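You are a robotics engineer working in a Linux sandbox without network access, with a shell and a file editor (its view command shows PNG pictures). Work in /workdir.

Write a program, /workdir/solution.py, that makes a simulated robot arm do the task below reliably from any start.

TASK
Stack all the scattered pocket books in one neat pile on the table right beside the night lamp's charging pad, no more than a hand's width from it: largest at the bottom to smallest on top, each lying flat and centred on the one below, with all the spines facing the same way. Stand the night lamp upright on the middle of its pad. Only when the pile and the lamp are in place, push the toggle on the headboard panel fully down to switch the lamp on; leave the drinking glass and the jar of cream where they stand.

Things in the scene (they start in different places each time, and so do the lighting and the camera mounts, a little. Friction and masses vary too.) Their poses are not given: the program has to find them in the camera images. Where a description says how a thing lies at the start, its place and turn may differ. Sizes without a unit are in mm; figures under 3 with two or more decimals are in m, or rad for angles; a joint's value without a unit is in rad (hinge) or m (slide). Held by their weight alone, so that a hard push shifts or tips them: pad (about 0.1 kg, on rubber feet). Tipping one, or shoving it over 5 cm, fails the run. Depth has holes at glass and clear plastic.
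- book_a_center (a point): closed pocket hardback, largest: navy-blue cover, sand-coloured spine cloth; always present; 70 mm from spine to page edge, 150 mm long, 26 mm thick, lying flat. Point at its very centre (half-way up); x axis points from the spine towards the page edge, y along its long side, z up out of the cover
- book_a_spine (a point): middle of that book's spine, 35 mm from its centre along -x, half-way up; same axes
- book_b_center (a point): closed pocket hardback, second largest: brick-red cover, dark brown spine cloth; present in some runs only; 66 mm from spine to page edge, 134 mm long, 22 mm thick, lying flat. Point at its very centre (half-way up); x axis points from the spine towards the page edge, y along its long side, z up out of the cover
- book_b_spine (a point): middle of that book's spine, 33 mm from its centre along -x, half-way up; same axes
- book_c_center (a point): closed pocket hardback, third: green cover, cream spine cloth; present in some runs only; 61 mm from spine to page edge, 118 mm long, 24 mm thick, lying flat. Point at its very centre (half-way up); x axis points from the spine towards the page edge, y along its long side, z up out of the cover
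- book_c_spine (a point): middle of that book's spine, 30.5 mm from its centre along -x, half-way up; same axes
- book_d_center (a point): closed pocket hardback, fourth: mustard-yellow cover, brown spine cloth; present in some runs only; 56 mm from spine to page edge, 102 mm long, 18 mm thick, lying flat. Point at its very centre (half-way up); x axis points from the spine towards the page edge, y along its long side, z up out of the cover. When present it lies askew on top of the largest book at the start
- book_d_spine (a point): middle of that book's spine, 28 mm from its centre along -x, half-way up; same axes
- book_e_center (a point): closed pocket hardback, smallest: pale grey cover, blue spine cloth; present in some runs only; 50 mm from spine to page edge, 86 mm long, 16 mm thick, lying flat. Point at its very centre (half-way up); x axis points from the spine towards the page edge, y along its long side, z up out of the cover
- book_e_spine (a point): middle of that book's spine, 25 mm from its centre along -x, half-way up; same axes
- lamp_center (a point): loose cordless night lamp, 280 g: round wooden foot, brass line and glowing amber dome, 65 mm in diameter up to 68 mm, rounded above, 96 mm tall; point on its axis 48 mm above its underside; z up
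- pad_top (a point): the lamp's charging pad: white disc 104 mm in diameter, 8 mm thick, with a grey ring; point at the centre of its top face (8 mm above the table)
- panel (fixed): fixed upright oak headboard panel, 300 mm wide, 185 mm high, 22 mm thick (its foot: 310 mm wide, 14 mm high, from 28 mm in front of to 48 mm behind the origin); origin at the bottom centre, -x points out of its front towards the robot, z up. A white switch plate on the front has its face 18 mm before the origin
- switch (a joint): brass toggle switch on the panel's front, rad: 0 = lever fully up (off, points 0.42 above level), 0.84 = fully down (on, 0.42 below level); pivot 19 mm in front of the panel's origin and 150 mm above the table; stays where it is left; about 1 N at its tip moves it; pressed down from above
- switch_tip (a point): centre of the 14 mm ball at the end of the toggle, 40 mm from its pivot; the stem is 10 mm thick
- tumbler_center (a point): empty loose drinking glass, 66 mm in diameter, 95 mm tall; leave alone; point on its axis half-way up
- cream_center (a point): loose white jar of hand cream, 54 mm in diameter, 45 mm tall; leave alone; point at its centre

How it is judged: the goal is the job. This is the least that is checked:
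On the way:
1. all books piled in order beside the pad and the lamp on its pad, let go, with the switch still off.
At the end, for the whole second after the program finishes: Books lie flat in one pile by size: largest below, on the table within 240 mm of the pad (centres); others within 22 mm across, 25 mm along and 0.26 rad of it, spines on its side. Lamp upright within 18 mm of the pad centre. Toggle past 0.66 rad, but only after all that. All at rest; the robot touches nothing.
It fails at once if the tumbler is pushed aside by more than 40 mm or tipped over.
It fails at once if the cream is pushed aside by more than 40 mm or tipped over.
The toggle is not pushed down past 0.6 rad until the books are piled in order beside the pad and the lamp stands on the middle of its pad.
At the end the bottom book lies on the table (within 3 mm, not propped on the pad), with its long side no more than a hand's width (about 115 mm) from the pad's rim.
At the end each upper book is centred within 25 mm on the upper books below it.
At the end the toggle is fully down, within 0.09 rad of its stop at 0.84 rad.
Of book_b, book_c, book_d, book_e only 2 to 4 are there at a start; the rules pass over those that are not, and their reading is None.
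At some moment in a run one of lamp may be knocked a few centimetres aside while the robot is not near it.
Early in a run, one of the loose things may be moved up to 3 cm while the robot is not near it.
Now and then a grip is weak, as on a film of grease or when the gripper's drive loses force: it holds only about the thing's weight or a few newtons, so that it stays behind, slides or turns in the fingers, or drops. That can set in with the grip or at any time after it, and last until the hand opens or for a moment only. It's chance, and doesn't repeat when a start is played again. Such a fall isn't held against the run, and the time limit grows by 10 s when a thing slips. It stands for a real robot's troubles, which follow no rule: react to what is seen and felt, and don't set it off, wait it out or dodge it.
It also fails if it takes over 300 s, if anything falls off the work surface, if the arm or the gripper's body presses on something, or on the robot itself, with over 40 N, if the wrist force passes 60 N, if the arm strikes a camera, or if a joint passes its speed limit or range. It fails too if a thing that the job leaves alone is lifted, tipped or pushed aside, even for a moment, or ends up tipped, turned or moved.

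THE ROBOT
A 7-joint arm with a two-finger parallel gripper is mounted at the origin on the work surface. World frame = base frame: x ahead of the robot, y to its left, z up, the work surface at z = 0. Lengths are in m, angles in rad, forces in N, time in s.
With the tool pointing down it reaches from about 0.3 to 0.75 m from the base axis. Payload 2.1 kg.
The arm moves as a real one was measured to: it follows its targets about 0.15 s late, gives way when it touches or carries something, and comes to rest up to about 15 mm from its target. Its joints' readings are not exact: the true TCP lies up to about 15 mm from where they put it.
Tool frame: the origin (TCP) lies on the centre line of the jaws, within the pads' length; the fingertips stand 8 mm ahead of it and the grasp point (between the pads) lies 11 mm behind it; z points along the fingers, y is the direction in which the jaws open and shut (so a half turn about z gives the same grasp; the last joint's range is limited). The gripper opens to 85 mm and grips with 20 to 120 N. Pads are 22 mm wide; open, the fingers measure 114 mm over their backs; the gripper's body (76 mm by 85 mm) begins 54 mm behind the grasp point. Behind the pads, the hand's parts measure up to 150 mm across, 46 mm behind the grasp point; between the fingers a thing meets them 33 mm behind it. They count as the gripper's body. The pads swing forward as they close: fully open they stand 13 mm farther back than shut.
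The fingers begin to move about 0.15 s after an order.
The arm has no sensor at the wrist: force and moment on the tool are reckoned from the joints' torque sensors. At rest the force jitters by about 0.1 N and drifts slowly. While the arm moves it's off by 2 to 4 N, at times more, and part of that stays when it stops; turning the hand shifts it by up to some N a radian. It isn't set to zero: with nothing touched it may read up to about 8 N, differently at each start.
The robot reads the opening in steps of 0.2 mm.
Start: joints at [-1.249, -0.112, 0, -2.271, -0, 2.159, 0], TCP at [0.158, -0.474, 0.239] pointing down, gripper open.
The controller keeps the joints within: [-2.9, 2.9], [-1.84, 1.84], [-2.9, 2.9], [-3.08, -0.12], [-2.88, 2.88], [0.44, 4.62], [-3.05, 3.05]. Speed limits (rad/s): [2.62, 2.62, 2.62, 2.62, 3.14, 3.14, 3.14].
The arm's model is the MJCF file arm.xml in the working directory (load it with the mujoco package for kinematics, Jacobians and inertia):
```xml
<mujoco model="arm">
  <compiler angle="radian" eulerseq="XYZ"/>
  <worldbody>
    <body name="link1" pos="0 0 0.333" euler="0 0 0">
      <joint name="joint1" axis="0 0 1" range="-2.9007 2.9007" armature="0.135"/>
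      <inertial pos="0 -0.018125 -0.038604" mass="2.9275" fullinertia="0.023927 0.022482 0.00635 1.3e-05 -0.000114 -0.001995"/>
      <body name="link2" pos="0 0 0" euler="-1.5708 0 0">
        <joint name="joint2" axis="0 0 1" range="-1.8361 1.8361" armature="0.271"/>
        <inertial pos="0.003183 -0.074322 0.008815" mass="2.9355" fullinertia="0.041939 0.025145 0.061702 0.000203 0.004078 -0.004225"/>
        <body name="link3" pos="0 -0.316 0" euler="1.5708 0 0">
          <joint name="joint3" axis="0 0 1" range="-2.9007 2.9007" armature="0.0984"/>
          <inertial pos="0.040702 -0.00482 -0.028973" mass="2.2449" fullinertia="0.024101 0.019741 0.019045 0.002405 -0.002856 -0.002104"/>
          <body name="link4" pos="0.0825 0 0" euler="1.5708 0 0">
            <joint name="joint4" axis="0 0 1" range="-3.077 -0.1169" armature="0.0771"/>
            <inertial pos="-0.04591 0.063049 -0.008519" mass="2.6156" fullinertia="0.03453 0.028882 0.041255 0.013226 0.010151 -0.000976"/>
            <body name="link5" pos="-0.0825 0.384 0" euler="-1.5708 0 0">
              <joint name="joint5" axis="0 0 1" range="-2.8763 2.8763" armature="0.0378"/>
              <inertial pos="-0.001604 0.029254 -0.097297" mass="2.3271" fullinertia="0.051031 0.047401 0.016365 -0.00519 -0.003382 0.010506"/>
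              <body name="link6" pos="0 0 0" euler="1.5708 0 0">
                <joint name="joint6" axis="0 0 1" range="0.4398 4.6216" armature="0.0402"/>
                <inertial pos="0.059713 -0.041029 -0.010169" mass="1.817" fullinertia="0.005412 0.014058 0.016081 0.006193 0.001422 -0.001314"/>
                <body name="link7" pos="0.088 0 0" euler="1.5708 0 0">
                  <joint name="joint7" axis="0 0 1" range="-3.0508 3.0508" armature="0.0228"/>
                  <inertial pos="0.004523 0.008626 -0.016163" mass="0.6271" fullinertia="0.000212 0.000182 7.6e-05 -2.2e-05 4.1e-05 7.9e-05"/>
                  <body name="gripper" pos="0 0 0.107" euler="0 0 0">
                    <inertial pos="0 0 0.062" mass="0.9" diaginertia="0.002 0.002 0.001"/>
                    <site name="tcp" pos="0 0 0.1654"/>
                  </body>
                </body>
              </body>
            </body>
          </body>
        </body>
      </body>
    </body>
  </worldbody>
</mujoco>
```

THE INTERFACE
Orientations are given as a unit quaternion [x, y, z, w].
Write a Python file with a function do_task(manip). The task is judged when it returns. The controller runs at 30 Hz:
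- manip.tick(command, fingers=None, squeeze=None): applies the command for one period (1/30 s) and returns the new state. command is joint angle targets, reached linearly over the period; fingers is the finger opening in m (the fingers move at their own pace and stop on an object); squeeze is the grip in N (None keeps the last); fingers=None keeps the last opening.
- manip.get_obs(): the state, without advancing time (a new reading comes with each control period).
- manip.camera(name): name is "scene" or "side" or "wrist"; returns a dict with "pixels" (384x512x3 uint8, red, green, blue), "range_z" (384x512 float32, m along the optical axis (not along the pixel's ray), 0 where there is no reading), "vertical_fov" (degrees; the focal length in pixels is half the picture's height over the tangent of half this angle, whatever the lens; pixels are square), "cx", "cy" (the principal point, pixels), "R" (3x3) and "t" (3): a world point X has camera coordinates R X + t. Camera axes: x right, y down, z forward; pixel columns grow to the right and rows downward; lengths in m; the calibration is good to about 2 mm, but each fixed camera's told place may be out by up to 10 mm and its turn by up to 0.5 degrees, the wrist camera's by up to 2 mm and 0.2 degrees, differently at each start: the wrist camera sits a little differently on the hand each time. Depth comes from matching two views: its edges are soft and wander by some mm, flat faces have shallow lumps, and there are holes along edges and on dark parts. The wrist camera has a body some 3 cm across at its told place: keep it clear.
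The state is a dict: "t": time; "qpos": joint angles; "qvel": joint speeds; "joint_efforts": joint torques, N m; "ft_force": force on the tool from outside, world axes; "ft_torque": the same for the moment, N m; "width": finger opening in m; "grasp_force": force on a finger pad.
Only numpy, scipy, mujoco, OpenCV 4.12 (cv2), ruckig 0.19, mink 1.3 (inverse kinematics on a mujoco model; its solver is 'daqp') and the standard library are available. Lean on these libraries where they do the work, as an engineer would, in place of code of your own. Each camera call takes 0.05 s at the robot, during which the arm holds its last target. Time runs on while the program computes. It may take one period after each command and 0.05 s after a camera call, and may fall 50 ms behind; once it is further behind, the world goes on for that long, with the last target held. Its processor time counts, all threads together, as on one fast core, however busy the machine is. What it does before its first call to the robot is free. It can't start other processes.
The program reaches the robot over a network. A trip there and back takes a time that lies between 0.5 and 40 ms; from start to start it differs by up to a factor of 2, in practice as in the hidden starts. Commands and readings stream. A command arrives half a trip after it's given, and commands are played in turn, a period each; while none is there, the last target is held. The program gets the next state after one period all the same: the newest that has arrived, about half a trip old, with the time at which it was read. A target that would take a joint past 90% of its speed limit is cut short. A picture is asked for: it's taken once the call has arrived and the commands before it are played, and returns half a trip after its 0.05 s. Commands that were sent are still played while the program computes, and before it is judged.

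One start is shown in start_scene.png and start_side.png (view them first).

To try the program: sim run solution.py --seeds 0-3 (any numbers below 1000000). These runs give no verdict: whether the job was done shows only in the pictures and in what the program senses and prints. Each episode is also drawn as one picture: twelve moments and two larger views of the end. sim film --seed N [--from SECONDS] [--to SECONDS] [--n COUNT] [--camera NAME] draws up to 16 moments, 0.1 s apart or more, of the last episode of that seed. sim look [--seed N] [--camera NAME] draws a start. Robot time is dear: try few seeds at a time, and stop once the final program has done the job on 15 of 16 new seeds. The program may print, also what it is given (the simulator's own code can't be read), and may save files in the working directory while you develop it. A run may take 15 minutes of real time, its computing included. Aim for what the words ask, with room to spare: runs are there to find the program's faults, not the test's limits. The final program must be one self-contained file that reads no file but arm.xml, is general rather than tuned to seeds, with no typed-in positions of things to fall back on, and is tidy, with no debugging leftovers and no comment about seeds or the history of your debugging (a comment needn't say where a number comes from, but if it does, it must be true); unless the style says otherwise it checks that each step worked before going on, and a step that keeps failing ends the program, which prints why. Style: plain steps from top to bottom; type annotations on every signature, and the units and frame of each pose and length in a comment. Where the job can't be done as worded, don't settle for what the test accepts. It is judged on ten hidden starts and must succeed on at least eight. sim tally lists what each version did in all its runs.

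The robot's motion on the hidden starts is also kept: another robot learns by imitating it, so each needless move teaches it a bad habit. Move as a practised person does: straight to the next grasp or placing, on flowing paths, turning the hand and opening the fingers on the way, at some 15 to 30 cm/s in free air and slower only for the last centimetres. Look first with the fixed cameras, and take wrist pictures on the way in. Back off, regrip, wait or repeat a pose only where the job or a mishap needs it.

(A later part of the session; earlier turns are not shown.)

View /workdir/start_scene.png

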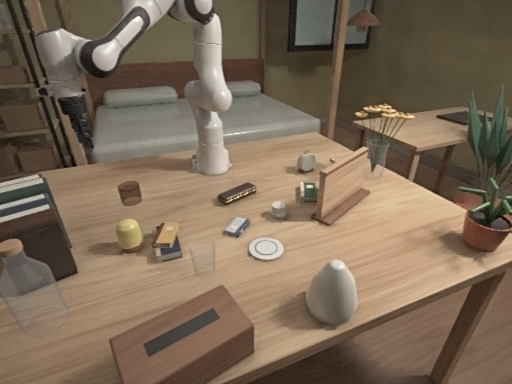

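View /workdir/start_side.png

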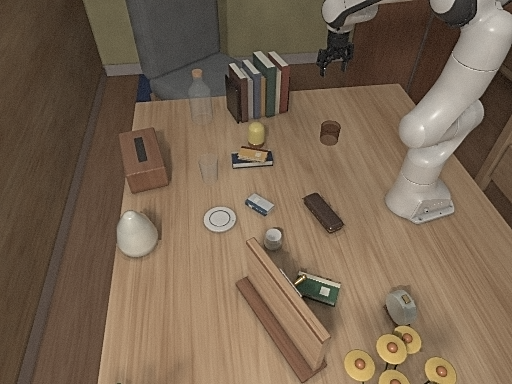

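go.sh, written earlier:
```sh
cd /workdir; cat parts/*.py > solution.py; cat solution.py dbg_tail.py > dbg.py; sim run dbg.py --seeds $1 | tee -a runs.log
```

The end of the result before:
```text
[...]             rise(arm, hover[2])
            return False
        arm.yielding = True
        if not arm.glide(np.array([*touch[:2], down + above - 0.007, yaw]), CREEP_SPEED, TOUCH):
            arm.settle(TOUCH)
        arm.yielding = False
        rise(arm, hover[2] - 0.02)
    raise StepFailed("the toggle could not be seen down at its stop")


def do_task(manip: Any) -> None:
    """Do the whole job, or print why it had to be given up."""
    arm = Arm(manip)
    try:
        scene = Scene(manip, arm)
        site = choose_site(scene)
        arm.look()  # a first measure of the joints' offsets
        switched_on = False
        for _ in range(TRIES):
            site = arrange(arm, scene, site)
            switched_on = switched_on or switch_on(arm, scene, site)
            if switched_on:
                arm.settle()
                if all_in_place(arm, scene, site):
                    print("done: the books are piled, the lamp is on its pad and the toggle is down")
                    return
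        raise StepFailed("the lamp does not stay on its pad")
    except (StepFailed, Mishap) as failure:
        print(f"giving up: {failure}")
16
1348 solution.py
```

```bash
cd /workdir; cat parts/1_head.py parts/2_vision.py
```

```bash
cd /workdir; cat parts/3_arm.py parts/4_world.py
```

```bash
cd /workdir; cat parts/5_task.py; cat go.sh dbg_tail.py
```

```text
"""Pile the pocket books beside the charging pad, stand the lamp on the pad, switch it on.

Units are m, rad, N and s. The world frame is the robot's base frame, with the table at z = 0.
A hand pose is [x, y, z, yaw] of the TCP in the world frame, fingers pointing down; its yaw is
the heading of the tool's x axis, which lies along a gripped book. A book's yaw is the heading
of its x axis, from the spine to the page edge.
"""
from __future__ import annotations

from collections import Counter, deque
from dataclasses import dataclass, field, replace
from itertools import product
from typing import Any, Iterator, Sequence

import cv2
import mink
import mujoco
import numpy as np
from scipy import fft, ndimage, optimize, signal
from scipy.spatial import ConvexHull, KDTree
from scipy.spatial.transform import Rotation

cv2.setNumThreads(1)

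Array = np.ndarray
Colour = tuple[int, int, int]  # red, green, blue in a light that shows the table as TABLE_COLOUR


class StepFailed(Exception):
    """A step did not work, and trying again is used up or of no use."""


class Mishap(Exception):
    """A move went wrong in a way that a fresh look and another try may put right."""


# ------------------------------------------------------------------------------------ the things

@dataclass(frozen=True)
class Shape:
    """Size (m) and look of a thing to find."""
    name: str
    width: float  # from spine to page edge, or the diameter
    length: float
    height: float
    colour: Colour
    spine: Colour | None = None  # None for round things


TABLE_COLOUR = (158, 132, 104)
BOOKS = (  # largest first
    Shape("navy book", 0.070, 0.150, 0.026, (50, 55, 67), (172, 158, 132)),
    Shape("red book", 0.066, 0.134, 0.022, (126, 74, 66), (76, 62, 55)),
    Shape("green book", 0.061, 0.118, 0.024, (76, 94, 73), (185, 178, 156)),
    Shape("yellow book", 0.056, 0.102, 0.018, (180, 147, 98), (92, 64, 52)),
    Shape("grey book", 0.050, 0.086, 0.016, (176, 175, 171), (86, 98, 106)),
)
LAMP = Shape("lamp", 0.065, 0.065, 0.096, (170, 153, 96))
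PAD = Shape("pad", 0.104, 0.104, 0.008, (186, 180, 170))
CREAM = Shape("jar of cream", 0.054, 0.054, 0.045, (186, 180, 170))
GLASS = Shape("glass", 0.066, 0.066, 0.095, TABLE_COLOUR)
SPINE_STRIP = 0.013  # m of the cover that the spine cloth takes
LAMP_PROFILE = ((0.0, 0.068, 0.080, 0.088, 0.093, 0.096),  # m above the lamp's underside
                (0.0325, 0.032, 0.0287, 0.023, 0.015, 0.0))  # its radius there, m
PANEL_SIZE = (0.022, 0.300, 0.185)  # thickness, width, height, m
PIVOT = (0.019, 0.150)  # the toggle's pivot: m in front of the panel's origin, m above the table
LEVER, LEVER_SWING, BALL_RADIUS = 0.040, 0.42, 0.007  # m, rad to either side of level, m
AREA = ((0.15, 0.90), (-0.60, 0.66))  # x and y range of the table that is looked at, world, m


@dataclass(frozen=True, eq=False)
class Thing:
    """A shape at a place."""
    shape: Shape
    xy: Array  # the middle of its top, world, m
    top: float  # the height of that point, world, m
    yaw: float = 0.0  # world, rad, as it would be if it were level
    slope: Array = field(default_factory=lambda: np.zeros(2))  # of its top: dz/dx, dz/dy, world
    score: float = 0.0  # how well the pictures bore it out, at most 1

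    @property
    def bottom(self) -> float:
        """Height of the middle of its underside, world, m."""
        return self.top - self.shape.height

    @property
    def lean(self) -> Array:
        """Level rotation vector (x, y; world, rad) that takes it from upright to how it rests."""
        steepness = norm(self.slope)
        return np.array([self.slope[1], -self.slope[0]]) * np.arctan(steepness) / max(steepness, 1e-9)

    def distance(self, xy: Array) -> Array:
        """Distance (m, negative inside) of world points from its outline as seen from above."""
        if self.shape.spine is None:
            return norm(xy - self.xy) - self.shape.width / 2
        return box_distance((xy - self.xy) @ turn(self.yaw), self.shape.width / 2, self.shape.length / 2)

    def rim(self) -> Array:
        """World points (m) along the edge of its top, about 1 cm apart, and its middle."""
        half = np.array([self.shape.width, self.shape.length]) / 2
        if self.shape.spine is None:
            local = heading(np.arange(0, 2 * np.pi, 0.01 / half[0])).T * half[0]
        else:
            local = box_outline(half)
        return self.on_top(np.vstack([local, [0, 0]]) @ turn(self.yaw).T)

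    def on_top(self, offsets: Array) -> Array:
        """World points (m) in the plane of its top that would be offset so (x, y; m) if it were level."""
        return np.append(self.xy, self.top) + offsets @ leaning(self.lean)[:, :2].T


def norm(vectors: Array) -> Array:
    """Lengths along the last axis."""
    return np.sqrt(np.einsum("...i,...i", vectors, vectors))


def wrap(angle: float | Array) -> float | Array:
    """The same angle within -pi .. pi."""
    return (angle + np.pi) % (2 * np.pi) - np.pi


def heading(yaw: float | Array) -> Array:
    """Unit vector in the table's plane."""
    return np.array([np.cos(yaw), np.sin(yaw)])


def turn(yaw: float) -> Array:
    """2x2 rotation whose columns are the axes of a frame turned by yaw."""
    return np.column_stack([heading(yaw), heading(yaw + np.pi / 2)])


def leaning(lean: Array) -> Array:
    """3x3 rotation for a level rotation vector (x, y; rad)."""
    return Rotation.from_rotvec([*lean, 0]).as_matrix()


def box_distance(xy: Array, half_x: float, half_y: float) -> Array:
    """Distance (m, negative inside) of points from a rectangle about the origin of their frame."""
    dx, dy = np.abs(xy[..., 0]) - half_x, np.abs(xy[..., 1]) - half_y
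    return np.hypot(np.maximum(dx, 0), np.maximum(dy, 0)) + np.minimum(np.maximum(dx, dy), 0)


def box_outline(half: Array) -> Array:
    """Points about 1 cm apart around a rectangle with these half sizes (m) about the origin."""
    corners = half * np.array([[1, 1], [-1, 1], [-1, -1], [1, -1], [1, 1]])
    return np.vstack([np.linspace(a, b, 1 + int(norm(b - a) / 0.01), endpoint=False)
                      for a, b in zip(corners, corners[1:])])


def fit_plane(points: Array, origin: Array, start: float, bands: Array) -> tuple[Array, Array]:
    """Plane (dz/dx, dz/dy, z at origin) through most of the world points, and which lie on it.

    The fit begins level at the height start (m) and takes in the points within each band (m) in turn.
    """
    design = np.column_stack([points[:, :2] - origin, np.ones(len(points))])
    plane = np.array([0.0, 0.0, start])
    for band in bands:
        on = np.abs(points[:, 2] - design @ plane) < band
        if on.sum() >= 10:
            plane = np.linalg.lstsq(design[on], points[on, 2], rcond=None)[0]
    return plane, on


# ---------------------------------------------------------------------------------------- vision

FIXED_NOISE, WRIST_NOISE = 0.0025, 0.0007  # scatter of the heights that the cameras give, m


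class View:
    """One colour and depth picture with its camera's pose in the world frame."""

    def __init__(self, picture: dict[str, Any], noise: float, stride: int) -> None:
        """noise is the scatter of heights (m); every stride-th pixel goes into the point cloud."""
        self.pixels, self.depth, self.noise = picture["pixels"], picture["range_z"], noise
        self.depth = np.where(self.depth > 0, self.depth, cv2.medianBlur(self.depth, 3))
        self.focal = self.depth.shape[0] / 2 / np.tan(np.radians(picture["vertical_fov"]) / 2)
        self.principal = np.array([picture["cx"], picture["cy"]])
        self.rotation = np.array(picture["R"], float)  # world to camera
        self.eye = -self.rotation.T @ picture["t"]  # world, m
        self.white = np.ones(3, np.float32)  # gains that bring the table to TABLE_COLOUR
        rows, columns = np.nonzero(self.depth[::stride, ::stride])
        rows, columns = rows * stride, columns * stride
        depth = self.depth[rows, columns][:, None]
        rays = (np.column_stack([columns, rows]) - self.principal) / self.focal
        self.points = np.hstack([rays * depth, depth]) @ self.rotation + self.eye  # world, m
        self.colours = self.pixels[rows, columns]
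        self.areas = (depth[:, 0] * stride / self.focal) ** 2  # m^2 that each point stands for

    def move(self, rotation: Array, pivot: Array, shift: Array) -> None:
        """Correct the camera's pose: turn it about a world point, then shift it (world, m)."""
        self.points = (self.points - pivot) @ rotation.T + pivot + shift
        self.eye = rotation @ (self.eye - pivot) + pivot + shift
        self.rotation = self.rotation @ rotation.T

    def keep(self, wanted: Array) -> None:
        """Drop all but the wanted points from the cloud."""
        self.points, self.colours, self.areas = self.points[wanted], self.colours[wanted], self.areas[wanted]

    def find_table(self, origin: Array) -> Array | None:
        """The table's plane as for fit_plane, if enough of it shows; also sets the white balance."""
        low = np.flatnonzero(np.abs(self.points[:, 2]) < 0.03)
        if len(low) < 2000:
            return None
        low = low[::len(low) // 2000]
        plane, on = fit_plane(self.points[low], origin, np.quantile(self.points[low, 2], 0.3), self.noise * np.array([10, 6, 4, 2, 2]))
        if on.mean() < 0.4:
            return None
        self.white = (TABLE_COLOUR / np.median(self.colours[low[on]], axis=0)).astype(np.float32)
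        return plane

    def project(self, points: Array) -> tuple[Array, Array]:
        """Pixel (column, row) and depth (m) of world points."""
        local = (points - self.eye) @ self.rotation.T
        depth = np.maximum(local[..., 2], 1e-3)
        return (local[..., :2] / depth[..., None] * self.focal + self.principal).astype(np.float32), depth

    def likeness(self, colours: Array, colour: Colour) -> Array:
        """How like a colour the pixels are, 0 .. 1; shade counts for much less than hue."""
        ratio = np.log((colours * self.white + 8) / (np.float32(colour) + 8))
        red, green, blue = np.moveaxis(ratio, -1, 0)
        return np.exp(-0.5 * (((red - green) / 0.10) ** 2 + ((blue - green) / 0.10) ** 2 + (green / 0.45) ** 2))

    def sees_past(self, points: Array) -> tuple[Array, Array]:
        """For a grid of world points: where the camera sees beyond them, and where it has a hole."""
        pixel, depth = self.project(points)
        seen = cv2.remap(self.depth, pixel, None, cv2.INTER_NEAREST, borderValue=-1)
        return seen > depth, seen == 0

    def evidence(self, points: Array, guess: Thing) -> Array:
        """For a grid of world points in the plane of a thing's top, from -1 (no) over 0 (hidden) to
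        1 (yes), three layers: there is a surface; it has the thing's colour; it has that of its spine."""
        shape, eye_height = guess.shape, (self.eye - points[0, 0]) @ leaning(guess.lean)[:, 2]
        pixel, depth = self.project(points)
        seen = cv2.remap(self.depth, pixel, None, cv2.INTER_NEAREST)
        colours = cv2.remap(self.pixels, pixel, None, cv2.INTER_LINEAR)
        above = (1 - seen / depth) * eye_height  # what the ray meets, m over the plane
        tolerance = 0.0015 + 2.3 * self.noise
        visible = (seen > 0) & (above < 1.5 * tolerance) & (eye_height > 0.2 * depth)
        surface = np.clip(2 + 2 * above / tolerance, -1, 1)
        layers = [surface] + [np.minimum(2 * self.likeness(colours, colour), 1) * (surface + 2) * 2 / 3 - 1
                              for colour in (shape.colour, shape.spine or shape.colour)]
        return (np.stack(layers, axis=-1) * visible[..., None]).astype(np.float32)


def coloured_points(views: Sequence[View], shape: Shape, low: float, high: float,
                    near: Array | None, radius: float) -> tuple[Array, Array]:
    """World points of a shape's colour between two heights, within radius of near (world, m) if
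    that is given, and the area of each (m^2)."""
    points, areas = [], []
    for view in views:
        keep = np.flatnonzero((view.points[:, 2] > low) & (view.points[:, 2] < high))
        if near is not None:
            keep = keep[norm(view.points[keep, :2] - near) < radius]
        keep = keep[view.likeness(view.colours[keep], shape.colour) > 0.35]
        points.append(view.points[keep])
        areas.append(view.areas[keep])
    return np.vstack(points), np.concatenate(areas)


def clumps(points: Array, areas: Array, size: float, count: int) -> Iterator[Array]:
    """The densest clumps of world points, each within size (m) of its middle as seen from above."""
    for _ in range(count):
        if len(points) < 15:
            return
        edges = [np.arange(low - 0.01, high + 0.02, 0.01) for low, high in zip(points.min(0)[:2], points.max(0))]
        density = ndimage.gaussian_filter(np.histogram2d(*points.T[:2], edges, weights=areas)[0], 2, mode="constant")
        row, column = np.unravel_index(density.argmax(), density.shape)
        inside = norm(points[:, :2] - [edges[0][row] + 0.005, edges[1][column] + 0.005]) < size
        if inside.sum() >= 15:
            yield points[inside]
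        points, areas = points[~inside], areas[~inside]


def square_grid(half: int, step: float) -> Array:
    """Points (m) of a square image about the origin: columns along x, rows along y."""
    ticks = np.arange(-half, half + 1) * step
    return np.stack(np.meshgrid(ticks, ticks), axis=-1)


def template(shape: Shape, step: float) -> Array:
    """What View.evidence gives on and around a shape's top (yaw 0, step m a pixel); a perfect
    match scores 1."""
    grid = square_grid(int((shape.length / 2 + 0.012) / step), step)
    distance = Thing(shape, np.zeros(2), 0.0).distance(grid)
    inside = np.clip(0.5 - distance / step, 0, 1)
    around = (distance < 0.010) - inside
    strip = np.zeros_like(inside)
    if shape.spine is not None:
        strip = inside * np.clip(0.5 + (SPINE_STRIP - shape.width / 2 - grid[..., 0]) / step, 0, 1)
    layers = np.stack([inside - around, inside - 2 * strip - around / 2, 2 * strip], axis=-1)
    return (layers / np.abs(layers).sum()).astype(np.float32)


def match(views: Sequence[View], guess: Thing, reach: float, yaws: Array, step: float) -> Thing:
    """The best fit of a thing's top within reach (m) of the guess, at a resolution of step (m)."""
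    pattern = template(guess.shape, step)
    slack = int(reach / step)
    half = len(pattern) // 2 + slack
    grid = square_grid(half, step)
    points = guess.on_top(grid)
    layers = np.array([view.evidence(points, guess) for view in views])
    layers = layers.sum(axis=0) / np.maximum((layers[..., 1:2] != 0).sum(axis=0, dtype=np.float32), 1)
    size = (fft.next_fast_len(len(grid), real=True),) * 2
    spectrum = fft.rfft2(np.moveaxis(pattern, -1, 0), size).conj()
    best = replace(guess, score=-1.0)
    for yaw in yaws:
        turned = cv2.warpAffine(layers, cv2.getRotationMatrix2D((half, half), np.degrees(yaw), 1), size)
        scores = fft.irfft2((fft.rfft2(np.moveaxis(turned, -1, 0)) * spectrum).sum(axis=0), size)
        _, score, _, place = cv2.minMaxLoc(scores[:2 * slack + 1, :2 * slack + 1])
        if score > best.score:
            middle = guess.on_top(turn(yaw) @ (np.array(place) - slack) * step)
            best = replace(guess, xy=middle[:2], top=middle[2], yaw=wrap(yaw), score=score)
    return best


def rough_fit(views: Sequence[View], guess: Thing) -> Thing:
    """A book's pose, at any yaw, within some 4 cm of the guess."""
    return match(views, guess, 0.045, np.radians(np.arange(0, 360, 12)), 0.005)


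def fine_fit(views: Sequence[View], book: Thing) -> Thing:
    """A roughly fitted book's pose, as exactly as the pictures allow."""
    book = match(views, book, 0.008, book.yaw + np.radians(np.arange(-9, 10, 3)), 0.002)
    if views[0].noise == WRIST_NOISE:
        book = match(views, book, 0.003, book.yaw + np.radians(np.arange(-2, 3)), 0.001)
    return book


def find_book(views: Sequence[View], shape: Shape, ceiling: float, near: Array | None = None) -> Thing | None:
    """A book's pose. It is looked for below the ceiling (world, m), and within some 13 cm of
    near (world, m) if that is given."""
    noise = views[0].noise
    best = Thing(shape, np.zeros(2), 0.0)
    points, areas = coloured_points(views, shape, shape.height - 0.001 - 3 * noise, ceiling, near, 0.13)
    for clump in clumps(points, areas, 0.6 * shape.length, 6 if near is None else 3):
        middle = clump[:, :2].mean(axis=0)
        top = np.median(clump[:, 2])
        plane, on = fit_plane(clump, middle, top, np.geomspace(0.05, 2 * noise, 7))
        book = rough_fit(views, Thing(shape, middle, max(top, shape.height)))
        if 0.04 < norm(plane[:2]) < 1.6 and on.mean() > 0.6 and (book.score < 0.35 or noise == WRIST_NOISE):
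            tilted = rough_fit(views, Thing(shape, middle, plane[2], slope=plane[:2]))
            book = tilted if tilted.score > book.score + 20 * noise else book
        best = max(best, book, key=lambda fit: fit.score)
        if best.score > 0.45:
            break
    if best.score < 0.15:
        return None
    best = fine_fit(views, best)
    return best if best.score > 0.33 else None


def find_disc(views: Sequence[View], shape: Shape, near: Array | None = None) -> Thing | None:
    """The place of the pad or the jar by its round top, within some 4 cm of near (world, m) or anywhere."""
    places = [near]
    if near is None:
        points, areas = coloured_points(views, shape, shape.height - 0.006, shape.height + 0.006, None, 0)
        places = [clump[:, :2].mean(axis=0) for clump in clumps(points, areas, 0.7 * shape.width, 4)]
    fits = [match(views, Thing(shape, xy, shape.height), 0.044, np.zeros(1), 0.002) for xy in places]
    return max((fit for fit in fits if fit.score > 0.25), key=lambda fit: fit.score, default=None)


def find_glass(views: Sequence[View], near: Array | None = None) -> Thing | None:
    """The glass's place by its hole in the depth, within some 4 cm of near (world, m) or anywhere."""
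    step = 0.004
    grid = square_grid(125, step) + np.mean(AREA, axis=1) if near is None else square_grid(20, step) + near
    fit = np.zeros(grid.shape[:2], np.float32)
    for height, radius, weight in ((0.005, 0.026, 1), (0.05, 0.030, 1), (0.093, 0.033, 1), (0.17, 0.020, -1)):
        disc = (norm(square_grid(9, step)) < radius).astype(np.float32)
        answers = [view.sees_past(np.dstack([grid, np.full(fit.shape, height)])) for view in views]
        holes = np.mean([np.float32(hole) - past for past, hole in answers], axis=0)
        fit += weight / 4 * signal.fftconvolve(holes, disc / disc.sum(), "same")
    if fit.max() < 0.45:
        return None
    peak = cv2.minMaxLoc(fit)[3][::-1]
    plateau = (fit > fit[peak] - 0.02) & (norm(grid - grid[peak]) < 0.02)
    return Thing(GLASS, grid[plateau].mean(axis=0), GLASS.height, score=fit[peak])


def find_clutter(views: Sequence[View]) -> Array:
    """Tops (world, m) of what stands on the table, on a 1 cm grid. Clear things are where every
    camera has a hole."""
    grid = np.stack(np.meshgrid(*(np.arange(low, high, 0.01) for low, high in AREA), indexing="ij"), axis=-1)
    tops, counts = np.zeros(grid.shape[:2]), np.zeros(grid.shape[:2], int)
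    for view in views:
        points = view.points[view.points[:, 2] > 0.014]
        for other in views:
            if other is not view:
                rows = points[:len(points) // 8 * 8].reshape(-1, 8, 3)
                points = rows[~other.sees_past(rows - [0, 0, 0.008])[0]]
        cells = tuple(np.minimum(np.round((points[:, :2] - grid[0, 0]) / 0.01), np.array(tops.shape) - 1).astype(int).T)
        np.maximum.at(tops, cells, points[:, 2])
        np.add.at(counts, cells, 1)
    tops[counts < 3] = 0
    clear = np.ones(tops.shape, bool)
    for height in np.arange(0.02, 0.25, 0.01):
        for view in views:
            clear &= view.sees_past(np.dstack([grid, np.full(tops.shape, height)]))[1]
        tops[clear] = np.maximum(tops[clear], height + 0.01)
    return np.column_stack([grid[tops > 0], tops[tops > 0]])


def find_lamp(views: Sequence[View], near: Array | None = None) -> Thing | None:
    """The standing lamp's place, within some 10 cm of near (world, m) or anywhere."""
    heights, radii = LAMP_PROFILE
    outline = KDTree(np.column_stack([np.interp(np.linspace(0, 5, 300), range(6), values) for values in (radii, heights)]))
    noise = views[0].noise

    def misfit(base: Array, points: Array) -> Array:
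        """Distances (m) of world points from a lamp that stands at base (world, m)."""
        return outline.query(np.column_stack([norm(points[:, :2] - base[:2]), points[:, 2] - base[2]]))[0]

    for clump in clumps(*coloured_points(views, LAMP, 0.048, 0.19, near, 0.14), 0.055, 3):
        clump = clump[::1 + len(clump) // 200]
        summit = clump[clump[:, 2] >= np.quantile(clump[:, 2], 0.9)].mean(axis=0)
        fit = optimize.least_squares(misfit, summit - [0, 0, LAMP.height - 0.003], args=(clump,), loss="soft_l1",
                                     f_scale=2 * noise, xtol=2e-4, max_nfev=10)
        score = np.mean(fit.fun < 0.003 + noise)
        if score > 0.65 and fit.x[2] > -0.015:
            return Thing(LAMP, fit.x[:2], fit.x[2] + LAMP.height, score=score)
    return None


def with_lean(lamp: Thing, pad: Thing) -> Thing:
    """The lamp, leaning away from the pad if it is propped on the rim. Its round dome hardly shows
    a lean, so this is worked out from how far out the dome is."""
    outwards = lamp.xy - pad.xy
    if not (0.060 < norm(outwards) < 0.097 and lamp.bottom > 0.003):
        return lamp
    angle = np.interp(norm(outwards), (0.066, 0.070, 0.080, 0.094), (0.30, 0.25, 0.17, 0.12))
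    lean = np.tan(angle) * outwards / norm(outwards)
    return replace(lamp, xy=lamp.xy + (LAMP.height - LAMP_PROFILE[0][1]) * lean, slope=-lean)


def find_panel(views: Sequence[View]) -> Array | None:
    """The panel's origin and yaw [x, y, yaw] (world), from the straight edge along its top."""
    thickness, width, height = PANEL_SIZE
    points = np.vstack([view.points[np.abs(view.points[:, 2] - height + 0.002) < 0.008, :2] for view in views])
    corner = np.array(AREA)[:, 0]
    cells = ((points - corner) / 0.005).astype(int)
    taken = np.zeros(cells.max(axis=0) + 1, bool)
    taken[tuple(cells.T)] = True
    labels = ndimage.label(ndimage.binary_dilation(taken, iterations=2))[0][tuple(cells.T)]
    for label in np.argsort(-np.bincount(labels))[:4]:
        edge = points[labels == label]
        if len(edge) < 50:
            break
        along = cv2.fitLine(edge.astype(np.float32), cv2.DIST_WELSCH, 0.01, 1e-4, 1e-3)[:2, 0]
        yaw = np.arctan2(-along[0], along[1])
        if heading(yaw) @ edge.mean(axis=0) < 0:
            yaw = wrap(yaw + np.pi)
        local = edge @ turn(yaw)
        middle = np.median(local[:, 0])
        on = np.abs(local[:, 0] - middle) < thickness
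        ends = np.quantile(local[on, 1], [0.003, 0.997])
        if on.mean() > 0.8 and abs(ends[1] - ends[0] - width) < 0.04:
            return np.append(turn(yaw) @ [middle, ends.mean()], yaw)
    return None


def find_ball(view: View, panel: Array) -> Array | None:
    """The centre (world, m) of the toggle's ball: the part that stands farthest out from the panel."""
    local = (view.points[:, :2] - panel[:2]) @ turn(panel[2])
    near = (box_distance(local + [0.06, 0], 0.04, 0.04) < 0) & (np.abs(view.points[:, 2] - PIVOT[1]) < 0.032)
    if near.sum() < 30:
        return None
    front = np.sort(local[near, 0])[8]
    points = view.points[near & (local[:, 0] < front + 1.6 * BALL_RADIUS)]
    points = points[points[:, 2] > np.quantile(points[:, 2], 0.9) - BALL_RADIUS]
    fit = optimize.least_squares(lambda centre: norm(points - centre) - BALL_RADIUS,
                                 points.mean(axis=0) - [0, 0, BALL_RADIUS / 2], loss="soft_l1", f_scale=0.001)
    found = np.median(np.abs(fit.fun)) < 0.0015 and np.ptp(points[:, :2] @ turn(panel[2]), axis=0).max() < 0.025
    return fit.x if found else None
```

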